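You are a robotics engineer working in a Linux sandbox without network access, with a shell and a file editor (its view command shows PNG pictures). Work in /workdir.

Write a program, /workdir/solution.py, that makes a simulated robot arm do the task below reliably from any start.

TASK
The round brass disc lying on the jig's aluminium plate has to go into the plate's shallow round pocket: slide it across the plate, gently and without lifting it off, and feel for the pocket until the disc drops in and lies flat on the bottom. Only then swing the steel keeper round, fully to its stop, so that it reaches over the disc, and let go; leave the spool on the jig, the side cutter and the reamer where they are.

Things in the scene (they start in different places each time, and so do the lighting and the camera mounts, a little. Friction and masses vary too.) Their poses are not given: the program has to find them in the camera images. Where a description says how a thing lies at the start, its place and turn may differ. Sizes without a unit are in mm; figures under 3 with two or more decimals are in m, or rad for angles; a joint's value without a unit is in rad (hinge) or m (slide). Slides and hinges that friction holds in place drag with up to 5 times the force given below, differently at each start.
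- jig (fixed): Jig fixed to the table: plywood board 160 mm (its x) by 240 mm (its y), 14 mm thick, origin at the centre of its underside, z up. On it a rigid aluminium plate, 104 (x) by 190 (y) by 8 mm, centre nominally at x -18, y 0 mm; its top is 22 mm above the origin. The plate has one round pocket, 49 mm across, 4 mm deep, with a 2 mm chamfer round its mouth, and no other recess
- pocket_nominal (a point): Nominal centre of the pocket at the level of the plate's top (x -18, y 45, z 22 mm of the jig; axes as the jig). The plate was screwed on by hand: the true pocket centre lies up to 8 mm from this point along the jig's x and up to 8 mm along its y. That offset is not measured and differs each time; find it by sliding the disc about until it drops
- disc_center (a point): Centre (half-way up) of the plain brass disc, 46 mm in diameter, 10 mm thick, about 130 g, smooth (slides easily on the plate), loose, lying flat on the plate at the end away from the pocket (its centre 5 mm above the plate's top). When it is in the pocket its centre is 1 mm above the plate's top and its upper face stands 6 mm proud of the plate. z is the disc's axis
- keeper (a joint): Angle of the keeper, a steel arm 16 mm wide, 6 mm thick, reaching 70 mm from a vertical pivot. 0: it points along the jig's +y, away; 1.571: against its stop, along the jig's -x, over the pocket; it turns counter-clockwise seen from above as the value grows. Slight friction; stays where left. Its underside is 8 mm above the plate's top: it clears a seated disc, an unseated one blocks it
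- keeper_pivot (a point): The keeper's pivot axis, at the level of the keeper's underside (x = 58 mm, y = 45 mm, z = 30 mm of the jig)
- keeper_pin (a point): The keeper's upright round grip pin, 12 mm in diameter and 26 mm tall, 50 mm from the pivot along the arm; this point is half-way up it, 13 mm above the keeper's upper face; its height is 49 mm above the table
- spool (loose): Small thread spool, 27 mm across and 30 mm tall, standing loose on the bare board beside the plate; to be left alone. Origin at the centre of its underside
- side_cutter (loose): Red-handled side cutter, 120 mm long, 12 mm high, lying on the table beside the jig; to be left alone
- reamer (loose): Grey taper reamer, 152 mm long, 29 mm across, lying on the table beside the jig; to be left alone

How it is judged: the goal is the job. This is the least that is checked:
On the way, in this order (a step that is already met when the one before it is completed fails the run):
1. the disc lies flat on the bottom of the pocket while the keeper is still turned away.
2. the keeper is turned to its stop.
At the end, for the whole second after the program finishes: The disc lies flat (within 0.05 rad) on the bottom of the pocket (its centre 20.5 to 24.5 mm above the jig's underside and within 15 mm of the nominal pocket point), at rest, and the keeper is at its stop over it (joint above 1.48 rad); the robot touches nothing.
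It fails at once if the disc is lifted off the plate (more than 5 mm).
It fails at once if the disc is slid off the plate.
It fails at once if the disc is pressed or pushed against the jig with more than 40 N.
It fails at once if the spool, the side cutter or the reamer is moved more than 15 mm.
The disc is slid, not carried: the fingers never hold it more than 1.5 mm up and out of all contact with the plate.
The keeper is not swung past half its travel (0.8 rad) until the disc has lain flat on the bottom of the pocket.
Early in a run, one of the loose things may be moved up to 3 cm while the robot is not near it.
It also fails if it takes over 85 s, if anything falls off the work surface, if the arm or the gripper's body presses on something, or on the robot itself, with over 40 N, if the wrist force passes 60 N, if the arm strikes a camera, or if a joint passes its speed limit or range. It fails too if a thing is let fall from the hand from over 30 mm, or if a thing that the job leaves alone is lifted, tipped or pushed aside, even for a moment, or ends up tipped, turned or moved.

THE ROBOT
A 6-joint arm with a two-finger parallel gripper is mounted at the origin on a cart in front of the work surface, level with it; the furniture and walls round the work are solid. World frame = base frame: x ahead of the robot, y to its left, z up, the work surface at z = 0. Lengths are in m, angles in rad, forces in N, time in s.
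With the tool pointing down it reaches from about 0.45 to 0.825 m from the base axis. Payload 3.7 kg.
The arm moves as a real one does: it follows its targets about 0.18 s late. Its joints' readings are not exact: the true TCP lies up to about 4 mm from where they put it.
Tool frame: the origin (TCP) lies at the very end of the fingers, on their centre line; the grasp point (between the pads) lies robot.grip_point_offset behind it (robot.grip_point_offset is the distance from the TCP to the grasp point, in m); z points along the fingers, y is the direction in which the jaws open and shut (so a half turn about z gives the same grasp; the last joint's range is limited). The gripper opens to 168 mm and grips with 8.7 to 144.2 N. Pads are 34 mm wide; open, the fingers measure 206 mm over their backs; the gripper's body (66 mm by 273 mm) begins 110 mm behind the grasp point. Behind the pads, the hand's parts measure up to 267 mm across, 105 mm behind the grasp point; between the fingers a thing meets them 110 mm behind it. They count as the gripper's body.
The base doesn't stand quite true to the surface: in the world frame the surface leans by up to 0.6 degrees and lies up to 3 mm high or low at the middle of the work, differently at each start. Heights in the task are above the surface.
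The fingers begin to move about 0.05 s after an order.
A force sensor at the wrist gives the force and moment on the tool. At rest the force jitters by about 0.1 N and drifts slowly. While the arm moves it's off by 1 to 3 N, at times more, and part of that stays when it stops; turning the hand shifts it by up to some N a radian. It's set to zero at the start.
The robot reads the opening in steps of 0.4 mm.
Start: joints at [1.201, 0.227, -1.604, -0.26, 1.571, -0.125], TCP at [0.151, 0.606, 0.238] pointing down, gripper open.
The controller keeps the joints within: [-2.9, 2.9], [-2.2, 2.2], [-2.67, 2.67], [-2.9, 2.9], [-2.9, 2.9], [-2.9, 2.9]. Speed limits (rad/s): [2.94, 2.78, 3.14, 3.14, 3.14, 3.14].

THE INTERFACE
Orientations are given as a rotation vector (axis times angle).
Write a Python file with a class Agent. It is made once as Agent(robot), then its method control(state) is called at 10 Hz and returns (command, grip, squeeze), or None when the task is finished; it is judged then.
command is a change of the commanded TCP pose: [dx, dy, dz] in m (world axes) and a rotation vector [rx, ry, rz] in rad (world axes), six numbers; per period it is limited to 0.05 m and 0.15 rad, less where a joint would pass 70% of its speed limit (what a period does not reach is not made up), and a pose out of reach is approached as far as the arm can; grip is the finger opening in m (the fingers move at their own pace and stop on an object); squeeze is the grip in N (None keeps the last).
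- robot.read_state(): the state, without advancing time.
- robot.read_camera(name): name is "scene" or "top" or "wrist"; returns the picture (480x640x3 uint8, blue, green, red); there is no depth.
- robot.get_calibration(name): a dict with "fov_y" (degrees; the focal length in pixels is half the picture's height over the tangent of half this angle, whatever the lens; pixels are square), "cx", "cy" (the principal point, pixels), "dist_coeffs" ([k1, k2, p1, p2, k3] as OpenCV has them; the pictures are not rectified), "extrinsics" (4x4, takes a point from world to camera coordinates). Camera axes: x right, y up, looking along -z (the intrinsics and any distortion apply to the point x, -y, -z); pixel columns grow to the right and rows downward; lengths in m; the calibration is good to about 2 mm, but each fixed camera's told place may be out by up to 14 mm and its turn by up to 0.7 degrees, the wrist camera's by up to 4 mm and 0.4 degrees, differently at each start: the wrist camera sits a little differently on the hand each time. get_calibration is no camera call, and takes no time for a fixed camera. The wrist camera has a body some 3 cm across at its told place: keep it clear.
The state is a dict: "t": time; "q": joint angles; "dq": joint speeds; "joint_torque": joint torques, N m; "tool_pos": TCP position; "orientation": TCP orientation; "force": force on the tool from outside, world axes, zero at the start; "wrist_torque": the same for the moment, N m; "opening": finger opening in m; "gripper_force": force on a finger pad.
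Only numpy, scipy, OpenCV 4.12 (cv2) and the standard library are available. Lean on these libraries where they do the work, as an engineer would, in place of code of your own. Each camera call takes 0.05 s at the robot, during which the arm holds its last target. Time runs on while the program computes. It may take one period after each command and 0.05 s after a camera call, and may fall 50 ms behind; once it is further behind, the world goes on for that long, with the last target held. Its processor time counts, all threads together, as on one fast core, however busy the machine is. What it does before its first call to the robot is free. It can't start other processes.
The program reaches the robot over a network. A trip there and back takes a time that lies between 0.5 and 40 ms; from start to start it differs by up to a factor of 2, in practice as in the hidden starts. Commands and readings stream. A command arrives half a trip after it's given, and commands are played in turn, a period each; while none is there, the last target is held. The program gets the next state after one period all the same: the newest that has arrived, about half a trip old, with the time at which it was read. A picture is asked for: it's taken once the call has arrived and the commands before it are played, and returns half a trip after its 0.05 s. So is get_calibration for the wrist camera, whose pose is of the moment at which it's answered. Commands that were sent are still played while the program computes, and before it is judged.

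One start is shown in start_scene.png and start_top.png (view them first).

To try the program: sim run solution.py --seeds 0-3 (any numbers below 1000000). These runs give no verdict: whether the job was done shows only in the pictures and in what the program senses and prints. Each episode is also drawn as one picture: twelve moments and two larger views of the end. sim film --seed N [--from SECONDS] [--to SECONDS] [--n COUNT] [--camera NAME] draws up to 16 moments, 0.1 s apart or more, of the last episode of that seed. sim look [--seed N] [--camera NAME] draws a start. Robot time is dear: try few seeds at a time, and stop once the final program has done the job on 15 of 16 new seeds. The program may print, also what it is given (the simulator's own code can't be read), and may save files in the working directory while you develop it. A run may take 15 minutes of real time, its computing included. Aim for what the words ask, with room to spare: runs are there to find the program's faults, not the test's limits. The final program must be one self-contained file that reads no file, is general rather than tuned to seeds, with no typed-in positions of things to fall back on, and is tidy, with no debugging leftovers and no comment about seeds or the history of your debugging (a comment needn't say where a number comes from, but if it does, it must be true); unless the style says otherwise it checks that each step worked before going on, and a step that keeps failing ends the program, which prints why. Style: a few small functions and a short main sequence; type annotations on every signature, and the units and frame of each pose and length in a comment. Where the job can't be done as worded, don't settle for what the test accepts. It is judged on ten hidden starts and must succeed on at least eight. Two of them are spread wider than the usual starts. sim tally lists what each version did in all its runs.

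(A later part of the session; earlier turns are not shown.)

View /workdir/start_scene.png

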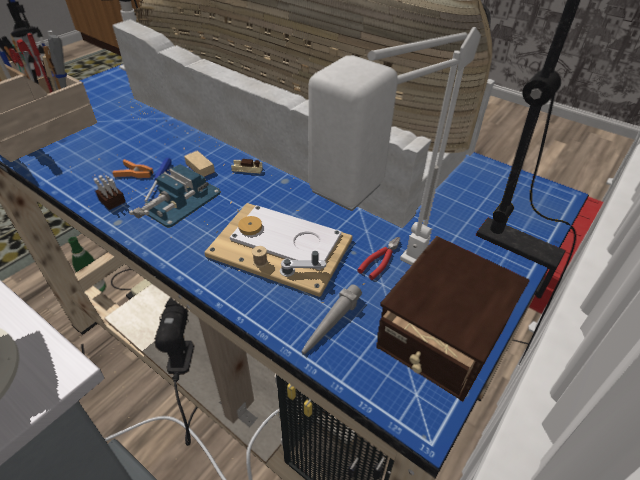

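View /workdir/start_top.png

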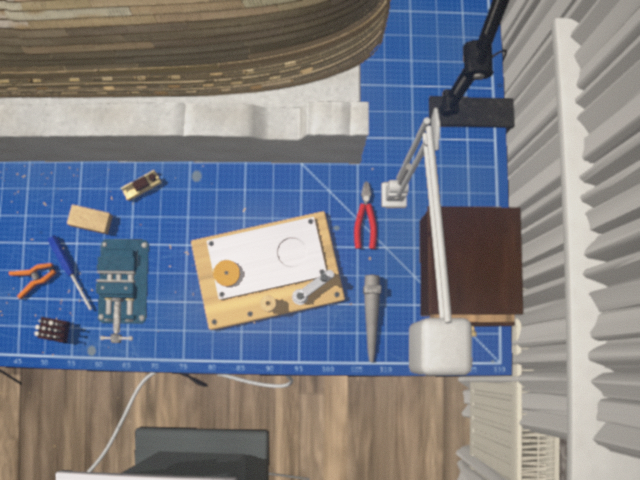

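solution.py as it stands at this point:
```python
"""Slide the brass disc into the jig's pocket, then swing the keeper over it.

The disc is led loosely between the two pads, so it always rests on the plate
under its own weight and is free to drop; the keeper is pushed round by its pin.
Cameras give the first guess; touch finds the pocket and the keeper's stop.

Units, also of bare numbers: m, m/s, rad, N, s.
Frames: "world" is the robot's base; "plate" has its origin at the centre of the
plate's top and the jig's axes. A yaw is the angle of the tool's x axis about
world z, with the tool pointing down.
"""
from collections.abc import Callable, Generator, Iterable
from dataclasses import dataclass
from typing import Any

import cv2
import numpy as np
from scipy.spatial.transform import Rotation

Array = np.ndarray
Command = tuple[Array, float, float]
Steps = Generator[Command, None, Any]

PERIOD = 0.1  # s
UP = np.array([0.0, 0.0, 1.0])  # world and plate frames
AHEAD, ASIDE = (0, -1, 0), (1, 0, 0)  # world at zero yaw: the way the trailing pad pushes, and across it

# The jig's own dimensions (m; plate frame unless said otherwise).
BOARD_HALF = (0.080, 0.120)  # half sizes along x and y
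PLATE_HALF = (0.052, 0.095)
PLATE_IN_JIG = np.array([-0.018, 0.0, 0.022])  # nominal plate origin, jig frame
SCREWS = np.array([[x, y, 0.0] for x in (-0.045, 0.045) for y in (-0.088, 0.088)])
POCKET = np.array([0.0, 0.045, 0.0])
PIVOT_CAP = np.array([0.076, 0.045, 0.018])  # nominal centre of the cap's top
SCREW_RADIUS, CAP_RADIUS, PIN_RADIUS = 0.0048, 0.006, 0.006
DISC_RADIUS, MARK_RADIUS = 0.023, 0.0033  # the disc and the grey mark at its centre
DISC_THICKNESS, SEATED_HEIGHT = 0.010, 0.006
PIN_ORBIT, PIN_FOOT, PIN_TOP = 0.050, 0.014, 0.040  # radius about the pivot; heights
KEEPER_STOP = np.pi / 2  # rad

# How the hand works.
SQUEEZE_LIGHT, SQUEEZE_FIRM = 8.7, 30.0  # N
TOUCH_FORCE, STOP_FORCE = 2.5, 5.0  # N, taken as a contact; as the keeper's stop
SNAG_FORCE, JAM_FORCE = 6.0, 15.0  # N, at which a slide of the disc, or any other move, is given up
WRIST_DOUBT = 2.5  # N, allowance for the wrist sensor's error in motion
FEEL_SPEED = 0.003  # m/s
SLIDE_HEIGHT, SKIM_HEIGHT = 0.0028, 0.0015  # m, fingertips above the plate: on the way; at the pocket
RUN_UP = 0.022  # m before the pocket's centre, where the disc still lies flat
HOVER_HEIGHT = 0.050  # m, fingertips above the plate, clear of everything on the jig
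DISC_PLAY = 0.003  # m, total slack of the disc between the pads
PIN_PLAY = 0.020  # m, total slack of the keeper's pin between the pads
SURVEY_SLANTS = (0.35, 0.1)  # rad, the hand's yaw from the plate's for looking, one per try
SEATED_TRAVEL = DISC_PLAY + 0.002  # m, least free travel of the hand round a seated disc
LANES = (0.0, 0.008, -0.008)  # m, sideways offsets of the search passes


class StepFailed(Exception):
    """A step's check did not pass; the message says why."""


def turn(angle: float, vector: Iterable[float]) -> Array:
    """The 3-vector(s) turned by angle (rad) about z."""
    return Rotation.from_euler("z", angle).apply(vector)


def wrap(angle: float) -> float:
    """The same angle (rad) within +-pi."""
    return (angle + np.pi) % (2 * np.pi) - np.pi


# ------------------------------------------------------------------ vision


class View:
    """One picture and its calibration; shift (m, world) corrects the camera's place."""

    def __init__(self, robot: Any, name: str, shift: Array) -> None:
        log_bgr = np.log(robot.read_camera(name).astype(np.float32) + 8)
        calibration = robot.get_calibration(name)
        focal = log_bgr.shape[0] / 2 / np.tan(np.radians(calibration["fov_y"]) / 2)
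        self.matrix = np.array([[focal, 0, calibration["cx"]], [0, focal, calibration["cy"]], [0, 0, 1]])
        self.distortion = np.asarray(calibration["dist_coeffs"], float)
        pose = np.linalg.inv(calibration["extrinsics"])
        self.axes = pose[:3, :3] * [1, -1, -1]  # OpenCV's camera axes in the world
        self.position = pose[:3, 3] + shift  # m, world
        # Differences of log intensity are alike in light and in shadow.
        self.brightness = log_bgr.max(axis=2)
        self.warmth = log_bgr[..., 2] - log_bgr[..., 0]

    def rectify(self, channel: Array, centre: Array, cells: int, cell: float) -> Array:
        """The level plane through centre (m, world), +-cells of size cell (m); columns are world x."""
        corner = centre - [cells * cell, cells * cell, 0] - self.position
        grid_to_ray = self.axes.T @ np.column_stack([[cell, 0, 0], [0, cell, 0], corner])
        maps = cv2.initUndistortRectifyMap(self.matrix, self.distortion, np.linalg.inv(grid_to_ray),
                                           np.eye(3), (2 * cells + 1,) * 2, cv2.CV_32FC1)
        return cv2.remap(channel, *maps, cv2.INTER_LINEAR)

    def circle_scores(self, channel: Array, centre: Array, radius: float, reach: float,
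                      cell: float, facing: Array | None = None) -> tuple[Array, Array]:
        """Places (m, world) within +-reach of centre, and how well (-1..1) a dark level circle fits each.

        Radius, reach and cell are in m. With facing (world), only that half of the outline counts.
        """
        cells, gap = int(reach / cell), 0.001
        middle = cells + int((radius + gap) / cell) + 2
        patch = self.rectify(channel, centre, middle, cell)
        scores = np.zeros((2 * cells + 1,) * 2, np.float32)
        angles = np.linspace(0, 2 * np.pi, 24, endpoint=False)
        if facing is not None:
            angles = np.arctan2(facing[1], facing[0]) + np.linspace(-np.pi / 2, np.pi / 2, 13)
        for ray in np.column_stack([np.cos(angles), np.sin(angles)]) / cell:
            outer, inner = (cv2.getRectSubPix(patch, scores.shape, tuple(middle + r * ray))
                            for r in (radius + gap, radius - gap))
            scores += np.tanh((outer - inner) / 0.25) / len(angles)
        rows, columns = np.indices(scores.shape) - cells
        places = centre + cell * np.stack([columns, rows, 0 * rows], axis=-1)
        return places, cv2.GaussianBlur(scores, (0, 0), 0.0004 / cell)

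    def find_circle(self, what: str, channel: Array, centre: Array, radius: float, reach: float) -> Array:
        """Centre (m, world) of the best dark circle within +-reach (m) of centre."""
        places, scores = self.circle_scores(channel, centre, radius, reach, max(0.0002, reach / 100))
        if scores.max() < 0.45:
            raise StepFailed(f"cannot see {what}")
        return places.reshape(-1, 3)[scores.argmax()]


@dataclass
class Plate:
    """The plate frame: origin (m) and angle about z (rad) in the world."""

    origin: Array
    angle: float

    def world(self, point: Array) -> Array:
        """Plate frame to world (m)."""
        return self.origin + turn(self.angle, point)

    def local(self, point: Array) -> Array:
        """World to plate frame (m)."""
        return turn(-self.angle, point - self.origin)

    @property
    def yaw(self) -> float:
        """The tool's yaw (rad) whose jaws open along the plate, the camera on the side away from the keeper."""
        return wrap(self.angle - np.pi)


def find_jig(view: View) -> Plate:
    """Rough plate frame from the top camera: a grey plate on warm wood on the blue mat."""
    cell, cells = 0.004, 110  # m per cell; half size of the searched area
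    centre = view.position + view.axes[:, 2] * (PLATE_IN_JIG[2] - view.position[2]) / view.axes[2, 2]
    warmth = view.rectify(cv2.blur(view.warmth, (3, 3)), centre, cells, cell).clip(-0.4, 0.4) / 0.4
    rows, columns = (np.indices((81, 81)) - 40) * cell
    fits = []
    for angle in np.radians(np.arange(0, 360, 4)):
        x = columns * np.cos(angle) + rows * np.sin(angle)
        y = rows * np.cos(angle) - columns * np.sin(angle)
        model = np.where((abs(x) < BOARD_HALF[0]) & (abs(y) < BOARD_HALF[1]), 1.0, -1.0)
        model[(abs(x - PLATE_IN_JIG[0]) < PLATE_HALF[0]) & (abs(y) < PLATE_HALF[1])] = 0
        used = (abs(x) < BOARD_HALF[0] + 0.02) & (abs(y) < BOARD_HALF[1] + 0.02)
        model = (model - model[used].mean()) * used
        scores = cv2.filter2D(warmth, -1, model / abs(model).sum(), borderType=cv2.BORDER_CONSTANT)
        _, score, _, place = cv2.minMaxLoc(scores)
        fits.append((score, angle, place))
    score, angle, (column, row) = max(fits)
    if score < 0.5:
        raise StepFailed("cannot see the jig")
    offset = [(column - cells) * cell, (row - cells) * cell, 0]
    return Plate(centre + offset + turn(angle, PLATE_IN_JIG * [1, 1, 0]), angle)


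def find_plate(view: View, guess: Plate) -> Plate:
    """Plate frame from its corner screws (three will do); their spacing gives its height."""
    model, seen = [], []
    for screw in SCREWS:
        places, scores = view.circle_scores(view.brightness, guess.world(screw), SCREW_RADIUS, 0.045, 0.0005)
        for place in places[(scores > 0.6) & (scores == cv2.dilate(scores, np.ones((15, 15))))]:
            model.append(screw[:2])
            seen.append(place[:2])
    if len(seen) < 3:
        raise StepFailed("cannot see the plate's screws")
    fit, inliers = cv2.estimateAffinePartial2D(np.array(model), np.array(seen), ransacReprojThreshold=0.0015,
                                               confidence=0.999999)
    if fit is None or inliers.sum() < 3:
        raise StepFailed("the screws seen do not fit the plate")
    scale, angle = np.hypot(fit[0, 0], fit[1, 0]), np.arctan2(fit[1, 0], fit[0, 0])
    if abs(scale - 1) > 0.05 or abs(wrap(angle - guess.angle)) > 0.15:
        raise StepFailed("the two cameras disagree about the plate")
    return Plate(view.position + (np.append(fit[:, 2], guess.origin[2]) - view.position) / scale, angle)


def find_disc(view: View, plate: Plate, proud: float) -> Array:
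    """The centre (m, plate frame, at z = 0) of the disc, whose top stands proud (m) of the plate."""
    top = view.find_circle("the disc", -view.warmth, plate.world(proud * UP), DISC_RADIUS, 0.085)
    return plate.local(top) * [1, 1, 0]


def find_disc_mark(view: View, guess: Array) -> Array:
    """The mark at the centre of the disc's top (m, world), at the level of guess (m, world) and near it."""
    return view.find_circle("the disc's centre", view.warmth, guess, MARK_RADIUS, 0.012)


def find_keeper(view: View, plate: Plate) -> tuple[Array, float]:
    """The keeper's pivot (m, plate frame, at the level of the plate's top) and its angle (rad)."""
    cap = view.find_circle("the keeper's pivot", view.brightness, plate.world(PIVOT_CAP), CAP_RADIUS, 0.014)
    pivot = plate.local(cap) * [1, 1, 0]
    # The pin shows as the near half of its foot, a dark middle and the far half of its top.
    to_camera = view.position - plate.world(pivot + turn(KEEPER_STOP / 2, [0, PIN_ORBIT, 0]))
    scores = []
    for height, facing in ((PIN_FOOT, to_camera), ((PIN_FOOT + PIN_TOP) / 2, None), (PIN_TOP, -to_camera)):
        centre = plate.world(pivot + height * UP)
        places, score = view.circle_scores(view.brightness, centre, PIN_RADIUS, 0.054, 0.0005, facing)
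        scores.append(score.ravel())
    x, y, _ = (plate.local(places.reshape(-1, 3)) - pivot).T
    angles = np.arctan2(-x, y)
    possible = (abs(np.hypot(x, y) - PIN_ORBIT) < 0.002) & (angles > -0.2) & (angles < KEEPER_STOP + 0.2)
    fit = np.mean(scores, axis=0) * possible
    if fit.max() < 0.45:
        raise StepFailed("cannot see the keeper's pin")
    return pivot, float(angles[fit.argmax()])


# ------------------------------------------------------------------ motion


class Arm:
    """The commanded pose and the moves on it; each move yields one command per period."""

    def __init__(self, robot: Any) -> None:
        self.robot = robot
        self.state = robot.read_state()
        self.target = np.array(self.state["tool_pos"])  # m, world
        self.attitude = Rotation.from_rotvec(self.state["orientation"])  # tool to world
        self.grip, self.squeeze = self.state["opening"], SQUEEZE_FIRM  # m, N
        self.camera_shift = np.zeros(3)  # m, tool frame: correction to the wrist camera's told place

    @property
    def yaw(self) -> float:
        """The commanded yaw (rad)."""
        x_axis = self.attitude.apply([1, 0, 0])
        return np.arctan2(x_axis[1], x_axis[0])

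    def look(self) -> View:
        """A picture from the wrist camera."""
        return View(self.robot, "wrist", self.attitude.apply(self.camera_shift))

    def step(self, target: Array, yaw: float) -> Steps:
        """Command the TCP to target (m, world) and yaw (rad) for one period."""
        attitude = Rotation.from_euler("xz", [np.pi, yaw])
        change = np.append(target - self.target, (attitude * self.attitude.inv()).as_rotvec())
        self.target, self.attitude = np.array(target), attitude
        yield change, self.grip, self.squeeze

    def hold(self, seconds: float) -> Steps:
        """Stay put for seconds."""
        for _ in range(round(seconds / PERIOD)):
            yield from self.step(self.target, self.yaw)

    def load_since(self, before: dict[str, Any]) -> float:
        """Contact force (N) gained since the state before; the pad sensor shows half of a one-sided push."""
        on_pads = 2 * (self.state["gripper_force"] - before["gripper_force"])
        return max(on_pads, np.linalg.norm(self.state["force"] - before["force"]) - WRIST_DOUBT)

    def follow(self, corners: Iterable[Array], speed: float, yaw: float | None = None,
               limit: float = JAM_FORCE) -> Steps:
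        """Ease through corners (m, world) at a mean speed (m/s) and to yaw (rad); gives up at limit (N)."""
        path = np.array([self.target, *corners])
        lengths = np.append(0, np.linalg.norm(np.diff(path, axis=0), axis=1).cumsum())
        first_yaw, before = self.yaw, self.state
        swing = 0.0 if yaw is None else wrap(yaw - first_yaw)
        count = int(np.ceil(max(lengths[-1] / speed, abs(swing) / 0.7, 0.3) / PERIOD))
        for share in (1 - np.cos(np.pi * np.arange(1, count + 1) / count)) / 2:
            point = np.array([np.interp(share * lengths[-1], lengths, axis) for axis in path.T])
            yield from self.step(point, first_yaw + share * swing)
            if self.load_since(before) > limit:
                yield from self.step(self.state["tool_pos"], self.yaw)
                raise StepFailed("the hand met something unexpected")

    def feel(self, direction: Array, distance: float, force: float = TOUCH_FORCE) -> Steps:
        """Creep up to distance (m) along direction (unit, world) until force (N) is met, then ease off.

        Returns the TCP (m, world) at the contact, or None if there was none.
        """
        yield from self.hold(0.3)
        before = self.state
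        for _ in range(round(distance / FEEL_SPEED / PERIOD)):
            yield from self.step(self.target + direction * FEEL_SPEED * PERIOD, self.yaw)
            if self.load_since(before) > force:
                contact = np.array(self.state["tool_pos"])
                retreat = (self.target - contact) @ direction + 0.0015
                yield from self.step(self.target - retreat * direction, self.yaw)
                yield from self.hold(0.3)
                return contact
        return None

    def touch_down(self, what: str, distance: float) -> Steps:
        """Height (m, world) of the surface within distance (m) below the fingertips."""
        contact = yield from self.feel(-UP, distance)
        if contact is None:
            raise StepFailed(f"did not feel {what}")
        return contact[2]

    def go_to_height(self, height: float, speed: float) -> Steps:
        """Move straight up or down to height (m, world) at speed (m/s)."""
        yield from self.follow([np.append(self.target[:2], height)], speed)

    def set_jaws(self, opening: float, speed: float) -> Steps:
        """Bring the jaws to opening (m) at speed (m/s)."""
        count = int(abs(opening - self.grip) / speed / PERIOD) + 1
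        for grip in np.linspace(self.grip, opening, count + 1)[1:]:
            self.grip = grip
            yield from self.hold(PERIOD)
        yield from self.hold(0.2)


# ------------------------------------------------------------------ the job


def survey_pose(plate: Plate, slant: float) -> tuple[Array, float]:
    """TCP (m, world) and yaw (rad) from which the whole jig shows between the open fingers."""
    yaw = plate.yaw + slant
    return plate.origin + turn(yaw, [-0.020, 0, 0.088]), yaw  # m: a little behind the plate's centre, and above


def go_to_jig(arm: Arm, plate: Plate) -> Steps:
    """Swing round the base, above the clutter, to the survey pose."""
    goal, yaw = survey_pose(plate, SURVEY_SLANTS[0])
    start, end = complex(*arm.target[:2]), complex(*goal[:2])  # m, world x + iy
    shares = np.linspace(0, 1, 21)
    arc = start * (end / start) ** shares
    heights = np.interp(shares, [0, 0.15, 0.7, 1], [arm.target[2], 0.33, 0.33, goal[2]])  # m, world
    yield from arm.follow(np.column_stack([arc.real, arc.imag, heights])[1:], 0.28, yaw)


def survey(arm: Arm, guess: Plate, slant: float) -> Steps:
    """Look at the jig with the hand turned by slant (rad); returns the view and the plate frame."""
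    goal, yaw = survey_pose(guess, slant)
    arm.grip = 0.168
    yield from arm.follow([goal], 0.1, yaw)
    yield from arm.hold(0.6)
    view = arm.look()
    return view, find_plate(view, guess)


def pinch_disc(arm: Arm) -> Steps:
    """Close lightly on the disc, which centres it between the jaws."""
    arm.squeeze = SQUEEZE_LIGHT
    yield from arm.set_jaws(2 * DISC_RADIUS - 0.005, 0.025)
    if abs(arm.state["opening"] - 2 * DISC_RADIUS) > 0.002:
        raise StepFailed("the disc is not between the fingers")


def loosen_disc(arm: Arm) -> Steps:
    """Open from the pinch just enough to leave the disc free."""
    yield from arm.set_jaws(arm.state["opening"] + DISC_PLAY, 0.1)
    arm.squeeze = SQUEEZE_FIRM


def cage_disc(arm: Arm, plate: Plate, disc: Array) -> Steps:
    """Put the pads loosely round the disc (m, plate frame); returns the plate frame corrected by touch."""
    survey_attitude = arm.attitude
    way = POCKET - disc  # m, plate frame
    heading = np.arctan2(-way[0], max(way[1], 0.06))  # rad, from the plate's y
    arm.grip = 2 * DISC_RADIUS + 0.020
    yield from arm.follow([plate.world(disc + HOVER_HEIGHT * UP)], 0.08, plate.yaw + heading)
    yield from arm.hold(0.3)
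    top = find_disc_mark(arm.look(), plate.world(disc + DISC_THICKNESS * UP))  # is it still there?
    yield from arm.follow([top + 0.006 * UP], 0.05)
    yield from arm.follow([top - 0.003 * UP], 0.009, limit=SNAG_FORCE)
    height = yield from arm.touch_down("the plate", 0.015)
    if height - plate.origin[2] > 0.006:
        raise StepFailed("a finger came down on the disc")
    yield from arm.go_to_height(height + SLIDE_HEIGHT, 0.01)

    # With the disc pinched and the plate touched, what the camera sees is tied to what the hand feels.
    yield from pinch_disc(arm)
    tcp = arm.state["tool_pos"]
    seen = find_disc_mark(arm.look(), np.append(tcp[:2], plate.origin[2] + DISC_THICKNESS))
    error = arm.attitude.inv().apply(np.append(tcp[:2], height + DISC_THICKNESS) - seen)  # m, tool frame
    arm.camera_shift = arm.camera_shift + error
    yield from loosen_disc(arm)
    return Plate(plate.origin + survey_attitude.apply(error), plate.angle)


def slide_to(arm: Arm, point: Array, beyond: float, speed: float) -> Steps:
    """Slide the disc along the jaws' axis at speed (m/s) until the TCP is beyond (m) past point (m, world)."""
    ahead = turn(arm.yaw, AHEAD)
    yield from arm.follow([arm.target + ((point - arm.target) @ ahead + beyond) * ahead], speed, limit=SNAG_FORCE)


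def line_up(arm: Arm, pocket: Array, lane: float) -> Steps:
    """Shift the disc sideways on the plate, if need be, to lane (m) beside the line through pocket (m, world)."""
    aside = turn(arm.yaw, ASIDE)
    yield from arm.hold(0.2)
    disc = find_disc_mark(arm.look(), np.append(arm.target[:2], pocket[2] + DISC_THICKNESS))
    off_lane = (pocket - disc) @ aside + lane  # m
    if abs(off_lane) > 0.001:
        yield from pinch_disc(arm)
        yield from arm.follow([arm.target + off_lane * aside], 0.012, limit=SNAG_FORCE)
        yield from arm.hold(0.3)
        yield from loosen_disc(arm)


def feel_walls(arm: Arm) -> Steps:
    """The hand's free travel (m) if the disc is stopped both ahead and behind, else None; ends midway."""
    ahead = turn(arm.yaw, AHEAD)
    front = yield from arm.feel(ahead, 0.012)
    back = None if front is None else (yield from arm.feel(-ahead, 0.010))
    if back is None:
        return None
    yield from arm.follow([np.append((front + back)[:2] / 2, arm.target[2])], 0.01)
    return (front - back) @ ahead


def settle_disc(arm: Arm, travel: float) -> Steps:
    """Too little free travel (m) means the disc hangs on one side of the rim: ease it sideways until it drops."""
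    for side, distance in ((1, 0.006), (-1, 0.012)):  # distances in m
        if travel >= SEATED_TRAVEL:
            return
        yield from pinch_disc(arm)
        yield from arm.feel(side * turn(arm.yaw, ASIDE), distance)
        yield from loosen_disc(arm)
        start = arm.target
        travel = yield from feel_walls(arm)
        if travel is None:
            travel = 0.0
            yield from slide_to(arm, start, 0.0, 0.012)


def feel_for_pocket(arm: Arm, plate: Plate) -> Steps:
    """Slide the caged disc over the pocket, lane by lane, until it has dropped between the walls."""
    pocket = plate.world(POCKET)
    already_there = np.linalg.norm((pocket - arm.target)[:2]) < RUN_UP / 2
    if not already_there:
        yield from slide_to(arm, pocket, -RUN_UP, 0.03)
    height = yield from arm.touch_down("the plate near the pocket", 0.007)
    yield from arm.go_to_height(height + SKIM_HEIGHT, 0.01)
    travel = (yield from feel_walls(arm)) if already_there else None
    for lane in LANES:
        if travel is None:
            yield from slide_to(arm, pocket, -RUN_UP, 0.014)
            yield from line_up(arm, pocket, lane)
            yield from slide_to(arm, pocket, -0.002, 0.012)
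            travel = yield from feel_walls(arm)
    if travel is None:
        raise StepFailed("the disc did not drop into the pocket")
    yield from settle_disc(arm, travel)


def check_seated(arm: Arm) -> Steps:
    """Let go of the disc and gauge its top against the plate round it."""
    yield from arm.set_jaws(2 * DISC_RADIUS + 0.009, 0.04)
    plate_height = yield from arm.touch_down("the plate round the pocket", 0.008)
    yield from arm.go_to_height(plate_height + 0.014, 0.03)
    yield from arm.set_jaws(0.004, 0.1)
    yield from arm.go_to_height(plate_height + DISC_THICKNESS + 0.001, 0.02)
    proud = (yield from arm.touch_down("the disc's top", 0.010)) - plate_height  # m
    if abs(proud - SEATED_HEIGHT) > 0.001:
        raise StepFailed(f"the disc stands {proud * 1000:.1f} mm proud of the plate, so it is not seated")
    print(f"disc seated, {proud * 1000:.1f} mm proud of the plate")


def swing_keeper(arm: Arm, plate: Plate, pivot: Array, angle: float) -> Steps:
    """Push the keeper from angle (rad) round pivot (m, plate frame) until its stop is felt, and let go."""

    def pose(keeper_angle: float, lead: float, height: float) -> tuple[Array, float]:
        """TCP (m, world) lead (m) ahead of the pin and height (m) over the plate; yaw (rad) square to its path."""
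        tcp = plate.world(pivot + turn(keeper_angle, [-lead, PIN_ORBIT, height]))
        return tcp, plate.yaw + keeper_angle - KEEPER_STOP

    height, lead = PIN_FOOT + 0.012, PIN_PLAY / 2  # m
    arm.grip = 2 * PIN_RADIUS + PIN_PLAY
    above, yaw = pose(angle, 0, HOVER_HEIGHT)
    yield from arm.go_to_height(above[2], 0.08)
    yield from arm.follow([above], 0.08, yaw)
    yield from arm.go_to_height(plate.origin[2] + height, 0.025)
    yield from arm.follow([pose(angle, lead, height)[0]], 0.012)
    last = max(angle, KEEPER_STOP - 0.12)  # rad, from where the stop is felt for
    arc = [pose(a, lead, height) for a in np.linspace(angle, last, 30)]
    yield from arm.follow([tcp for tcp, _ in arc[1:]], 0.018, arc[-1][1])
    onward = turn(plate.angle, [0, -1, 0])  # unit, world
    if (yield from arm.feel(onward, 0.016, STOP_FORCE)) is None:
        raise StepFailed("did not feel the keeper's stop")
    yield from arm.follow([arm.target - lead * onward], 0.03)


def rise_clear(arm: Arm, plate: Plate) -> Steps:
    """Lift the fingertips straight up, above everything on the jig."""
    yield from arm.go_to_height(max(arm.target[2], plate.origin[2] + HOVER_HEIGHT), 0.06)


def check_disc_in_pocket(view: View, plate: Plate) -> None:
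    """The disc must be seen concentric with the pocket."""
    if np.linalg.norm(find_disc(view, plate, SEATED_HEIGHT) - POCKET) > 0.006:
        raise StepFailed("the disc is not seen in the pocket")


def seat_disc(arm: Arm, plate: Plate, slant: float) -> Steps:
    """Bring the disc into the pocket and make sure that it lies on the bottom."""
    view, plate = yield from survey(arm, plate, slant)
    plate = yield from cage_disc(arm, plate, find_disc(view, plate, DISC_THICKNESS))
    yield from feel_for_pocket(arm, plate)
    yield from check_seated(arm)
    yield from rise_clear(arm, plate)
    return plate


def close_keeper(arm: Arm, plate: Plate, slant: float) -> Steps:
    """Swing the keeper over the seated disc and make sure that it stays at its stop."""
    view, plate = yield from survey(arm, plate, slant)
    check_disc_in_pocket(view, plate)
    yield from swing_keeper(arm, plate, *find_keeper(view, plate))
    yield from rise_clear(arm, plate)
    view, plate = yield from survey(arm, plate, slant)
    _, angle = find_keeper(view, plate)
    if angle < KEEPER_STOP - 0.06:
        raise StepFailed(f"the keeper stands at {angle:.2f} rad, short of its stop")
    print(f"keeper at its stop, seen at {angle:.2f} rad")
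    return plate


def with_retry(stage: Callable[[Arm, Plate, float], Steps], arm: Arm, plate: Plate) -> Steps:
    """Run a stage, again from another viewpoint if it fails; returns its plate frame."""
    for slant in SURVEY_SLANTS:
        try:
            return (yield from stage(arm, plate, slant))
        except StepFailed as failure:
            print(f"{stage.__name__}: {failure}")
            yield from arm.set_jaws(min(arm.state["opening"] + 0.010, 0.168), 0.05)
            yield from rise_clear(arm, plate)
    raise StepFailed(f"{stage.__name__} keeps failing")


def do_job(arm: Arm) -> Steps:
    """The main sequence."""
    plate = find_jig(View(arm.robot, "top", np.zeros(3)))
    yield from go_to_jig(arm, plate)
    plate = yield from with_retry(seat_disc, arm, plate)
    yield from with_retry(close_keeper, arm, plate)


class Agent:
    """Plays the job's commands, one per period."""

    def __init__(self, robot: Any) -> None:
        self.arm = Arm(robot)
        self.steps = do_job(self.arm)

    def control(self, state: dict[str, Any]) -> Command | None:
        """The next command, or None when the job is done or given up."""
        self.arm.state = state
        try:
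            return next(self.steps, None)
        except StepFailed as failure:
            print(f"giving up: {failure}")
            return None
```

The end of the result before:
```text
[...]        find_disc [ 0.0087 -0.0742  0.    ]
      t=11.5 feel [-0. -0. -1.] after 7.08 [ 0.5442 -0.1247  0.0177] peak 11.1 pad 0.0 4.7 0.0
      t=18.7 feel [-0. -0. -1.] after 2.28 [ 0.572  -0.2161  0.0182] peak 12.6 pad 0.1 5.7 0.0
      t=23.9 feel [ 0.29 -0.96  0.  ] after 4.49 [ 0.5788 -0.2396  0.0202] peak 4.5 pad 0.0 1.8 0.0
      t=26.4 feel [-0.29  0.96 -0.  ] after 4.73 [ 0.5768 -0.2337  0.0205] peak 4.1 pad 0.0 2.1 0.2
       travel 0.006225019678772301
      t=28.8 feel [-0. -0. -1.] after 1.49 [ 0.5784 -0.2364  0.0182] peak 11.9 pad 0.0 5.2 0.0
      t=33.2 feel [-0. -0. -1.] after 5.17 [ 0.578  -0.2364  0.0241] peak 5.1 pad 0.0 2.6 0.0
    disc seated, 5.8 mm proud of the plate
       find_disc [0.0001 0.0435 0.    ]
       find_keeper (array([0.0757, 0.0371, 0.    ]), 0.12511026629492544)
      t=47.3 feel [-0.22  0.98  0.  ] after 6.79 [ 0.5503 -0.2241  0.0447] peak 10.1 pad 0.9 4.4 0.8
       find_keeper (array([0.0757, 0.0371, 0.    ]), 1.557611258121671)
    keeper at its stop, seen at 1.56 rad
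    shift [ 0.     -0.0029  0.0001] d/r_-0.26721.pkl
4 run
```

```bash
cd /workdir; python3 - <<'E'
s=open('solution.py').read()
def rep(a,b):
    global s
    assert s.count(a)==1,a
    s=s.replace(a,b)
rep("DISC_RADIUS, 0.085)","DISC_RADIUS, 0.095)")
rep("max(0.0002, reach / 100)","max(0.0002, reach / 120)")
rep("# The jig's own dimensions (m; plate frame unless said otherwise).","# The jig's dimensions (m; plate frame unless said otherwise). The screws, the pivot's cap and the\n# disc's mark were measured in wrist pictures; the rest follows from the task's description.")
rep("  # is it still there?","  # m, world; it may have been moved")
rep('''"""Bring the disc into the pocket and make sure that it lies on the bottom."""''','''"""Bring the disc onto the pocket's bottom, looking from slant (rad); returns the plate frame."""''')
rep('''"""Swing the keeper over the seated disc and make sure that it stays at its stop."""''','''"""Swing the keeper over the disc to its stop, looking from slant (rad); returns the plate frame."""''')
open('solution.py','w').write(s)
E
awk 'length>120' solution.py; sim run solution.py --seeds 200-205 | grep -v printed
```

```text
seed 200: ran (50.62 s, 0.26 s of it while the program computed)
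  peaks (forces smoothed over 0.04 s; joint_speed as a share of its limit): {'wrist_N': 12.71, 'joint_speed': 0.3}
    disc seated, 5.9 mm proud of the plate
    keeper at its stop, seen at 1.55 rad
seed 201: ran (49.31 s, 0.23 s of it while the program computed)
  peaks (forces smoothed over 0.04 s; joint_speed as a share of its limit): {'wrist_N': 14.72, 'joint_speed': 0.3}
    disc seated, 5.7 mm proud of the plate
    keeper at its stop, seen at 1.56 rad
seed 202: ran (50.01 s, 0.22 s of it while the program computed)
  peaks (forces smoothed over 0.04 s; joint_speed as a share of its limit): {'wrist_N': 13.1, 'joint_speed': 0.3}
    disc seated, 5.7 mm proud of the plate
    keeper at its stop, seen at 1.55 rad
seed 203: ran (50.48 s, 0.2 s of it while the program computed)
  peaks (forces smoothed over 0.04 s; joint_speed as a share of its limit): {'wrist_N': 10.96, 'joint_speed': 0.31}
    disc seated, 6.0 mm proud of the plate
    keeper at its stop, seen at 1.56 rad
seed 204: ran (50.47 s, 0.16 s of it while the program computed)
  peaks (forces smoothed over 0.04 s; joint_speed as a share of its limit): {'wrist_N': 12.91, 'joint_speed': 0.3}
    disc seated, 5.8 mm proud of the plate
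    keeper at its stop, seen at 1.55 rad
seed 205: ran (50.41 s, 0.23 s of it while the program computed)
  peaks (forces smoothed over 0.04 s; joint_speed as a share of its limit): {'wrist_N': 10.92, 'joint_speed': 0.31}
    disc seated, 5.8 mm proud of the plate
    keeper at its stop, seen at 1.56 rad
seed 200 drawn, picture: /workdir/pics/film_33_200.png
seed 201 drawn, picture: /workdir/pics/film_33_201.png
seed 202 drawn, picture: /workdir/pics/film_33_202.png
seed 203 drawn, picture: /workdir/pics/film_33_203.png
seed 204 drawn, picture: /workdir/pics/film_33_204.png
seed 205 drawn, picture: /workdir/pics/film_33_205.png
6 run
```

View /workdir/pics/film_33_201.png

```bash
cd /workdir; sim film --seed 201 --from 18 --to 26 --n 12 --camera scene
```

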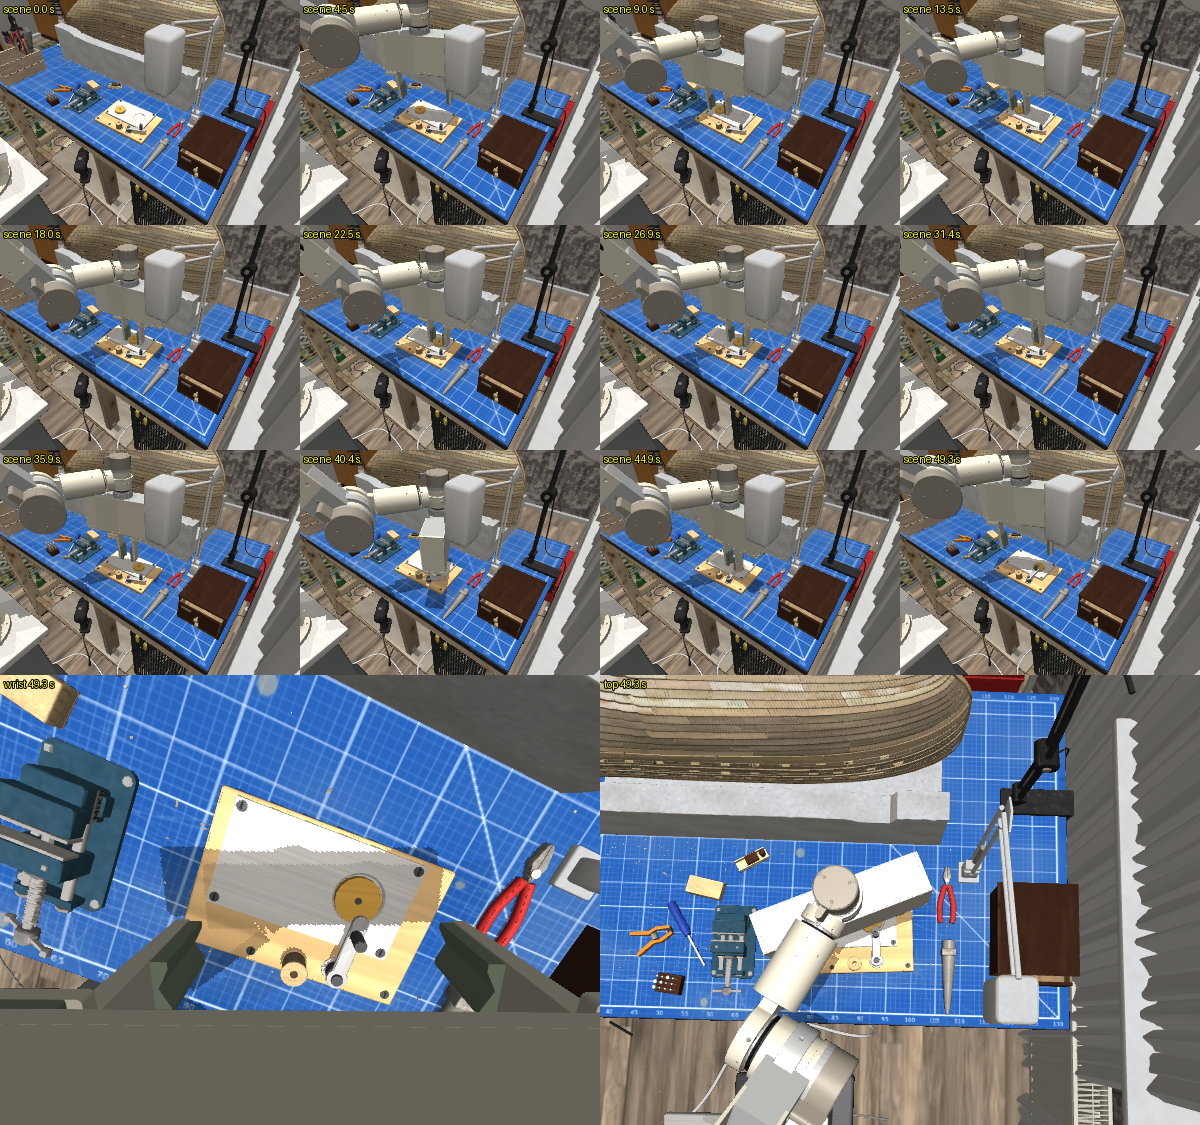

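```text
picture: /workdir/pics/part_2_201.png
```

```bash
cd /workdir; sim run solution.py --seeds 206-210 | grep -vE 'printed|drawn'; sim run solution.py --seeds 211-215 | grep -vE 'printed|drawn'; python3 -c "
import cv2,glob,numpy as np
T=[]
for s in range(200,216):
    im=cv2.imread(glob.glob(f'pics/film_*_{s}.png')[0])
    a=cv2.resize(np.vstack([im[70:190,70:220],im[520:640,970:1120]]),(180,288),interpolation=cv2.INTER_CUBIC)
    t=np.hstack([a,im[742:1030,160:480]]);cv2.putText(t,str(s),(185,20),0,.7,(0,255,255),2);T.append(t)
cv2.imwrite('m.png',np.vstack([np.hstack(T[i:i+4]) for i in range(0,16,4)]))"; sim tally
```

View /workdir/m.png

```text
seed 206: ran (49.27 s, 0.26 s of it while the program computed)
  peaks (forces smoothed over 0.04 s; joint_speed as a share of its limit): {'wrist_N': 14.27, 'joint_speed': 0.3}
    disc seated, 5.8 mm proud of the plate
    keeper at its stop, seen at 1.54 rad
seed 207: ran (51.53 s, 0.2 s of it while the program computed)
  peaks (forces smoothed over 0.04 s; joint_speed as a share of its limit): {'wrist_N': 16.72, 'joint_speed': 0.3}
    disc seated, 5.8 mm proud of the plate
    keeper at its stop, seen at 1.55 rad
seed 208: ran (49.19 s, 0.19 s of it while the program computed)
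  peaks (forces smoothed over 0.04 s; joint_speed as a share of its limit): {'wrist_N': 23.33, 'joint_speed': 0.3}
    disc seated, 5.7 mm proud of the plate
    keeper at its stop, seen at 1.56 rad
seed 209: ran (49.76 s, 0.18 s of it while the program computed)
  peaks (forces smoothed over 0.04 s; joint_speed as a share of its limit): {'wrist_N': 11.05, 'joint_speed': 0.3}
    disc seated, 6.0 mm proud of the plate
    keeper at its stop, seen at 1.56 rad
seed 210: ran (50.63 s, 0.16 s of it while the program computed)
  peaks (forces smoothed over 0.04 s; joint_speed as a share of its limit): {'wrist_N': 12.63, 'joint_speed': 0.3}
    disc seated, 6.0 mm proud of the plate
    keeper at its stop, seen at 1.55 rad
5 run
seed 211: ran (49.71 s, 0.34 s of it while the program computed)
  peaks (forces smoothed over 0.04 s; joint_speed as a share of its limit): {'wrist_N': 17.98, 'joint_speed': 0.31}
    disc seated, 5.7 mm proud of the plate
    keeper at its stop, seen at 1.56 rad
seed 212: ran (51.83 s, 0.33 s of it while the program computed)
  peaks (forces smoothed over 0.04 s; joint_speed as a share of its limit): {'wrist_N': 15.41, 'joint_speed': 0.31}
    disc seated, 5.9 mm proud of the plate
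    keeper at its stop, seen at 1.56 rad
seed 213: ran (50.82 s, 0.23 s of it while the program computed)
  peaks (forces smoothed over 0.04 s; joint_speed as a share of its limit): {'wrist_N': 12.58, 'joint_speed': 0.31}
    disc seated, 5.8 mm proud of the plate
    keeper at its stop, seen at 1.55 rad
seed 214: ran (49.51 s, 0.33 s of it while the program computed)
  peaks (forces smoothed over 0.04 s; joint_speed as a share of its limit): {'wrist_N': 11.49, 'joint_speed': 0.3}
    disc seated, 5.7 mm proud of the plate
    keeper at its stop, seen at 1.55 rad
seed 215: ran (49.71 s, 0.23 s of it while the program computed)
  peaks (forces smoothed over 0.04 s; joint_speed as a share of its limit): {'wrist_N': 21.87, 'joint_speed': 0.3}
    disc seated, 5.8 mm proud of the plate
    keeper at its stop, seen at 1.56 rad
5 run
versions 1-2: 2 runs
version 3, probe2.py: 5 runs, on seeds 2-6; peak wrist force 2 N, highest fall 0 mm, largest shift of a thing to be left alone 0 mm
version 4, dev.py: 1 runs, on seeds 1; peak wrist force 32 N, highest fall 0 mm, largest shift of a thing to be left alone 0 mm
version 5, dev.py: 1 runs, on seeds 1; peak wrist force 11 N, highest fall 0 mm, largest shift of a thing to be left alone 0 mm
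version 6, dev.py: 5 runs, on seeds 2-6; peak wrist force 21 N, highest fall 0 mm, largest shift of a thing to be left alone 0 mm
version 7, dev.py: 1 runs, on seeds 2; peak wrist force 13 N, highest fall 0 mm, largest shift of a thing to be left alone 0 mm
version 8, dev.py: 4 runs, on seeds 2,4,7-8; peak wrist force 21 N, highest fall 0 mm, largest shift of a thing to be left alone 0 mm
version 9, inj.py: 1 runs, on seeds 7; peak wrist force 25 N, highest fall 0 mm, largest shift of a thing to be left alone 0 mm
version 10, inj.py: 1 runs, on seeds 7; peak wrist force 20 N, highest fall 0 mm, largest shift of a thing to be left alone 0 mm
version 11, inj.py: 1 runs, on seeds 7; peak wrist force 15 N, highest fall 0 mm, largest shift of a thing to be left alone 0 mm
version 12, inj.py: 1 runs, on seeds 7; peak wrist force 15 N, highest fall 0 mm, largest shift of a thing to be left alone 0 mm
version 13, dev.py: 4 runs, on seeds 100-103; peak wrist force 17 N, highest fall 0 mm, largest shift of a thing to be left alone 0 mm
version 14, solution.py as it stands: 16 runs, on seeds 200-215; peak wrist force 23 N, highest fall 0 mm, largest shift of a thing to be left alone 0 mm
```

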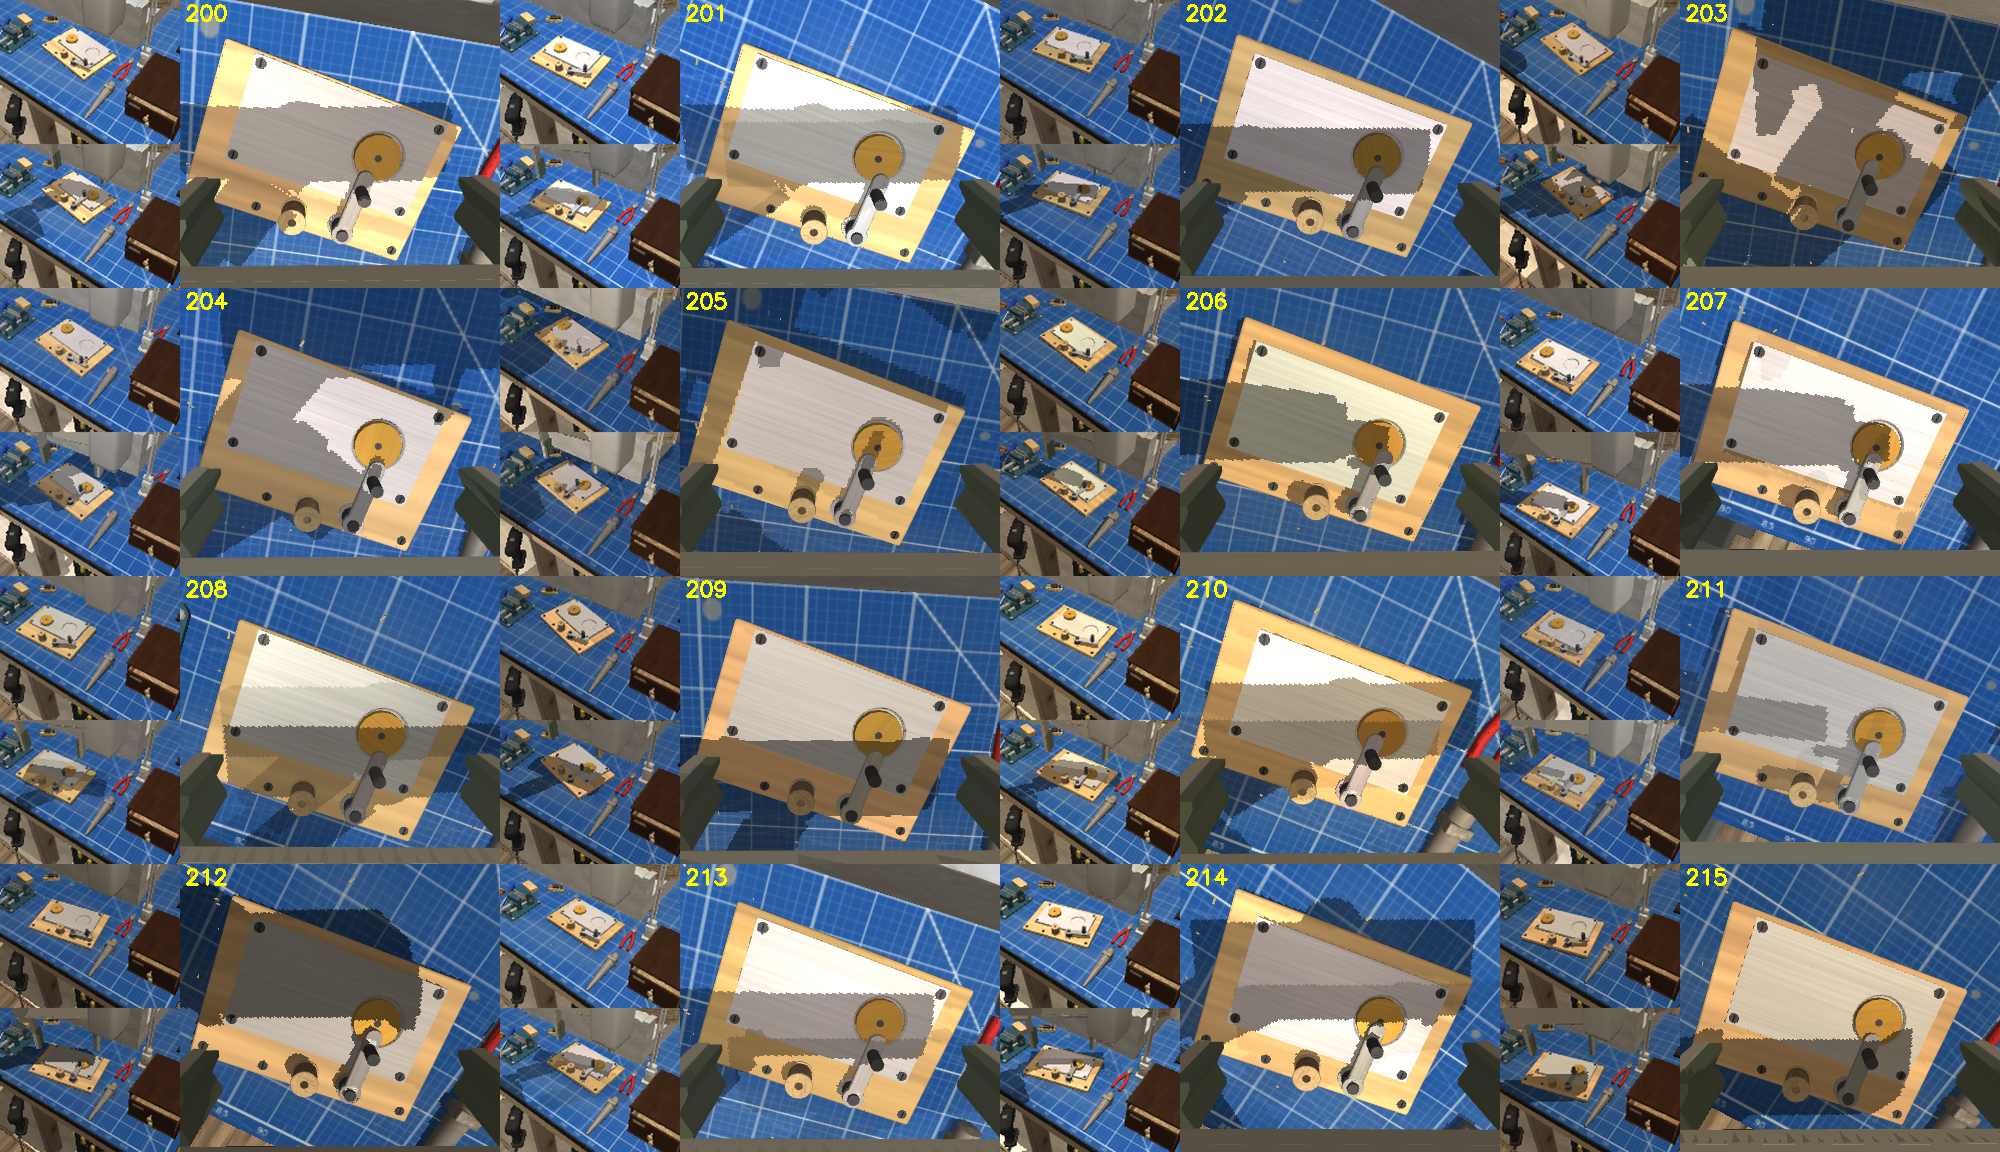

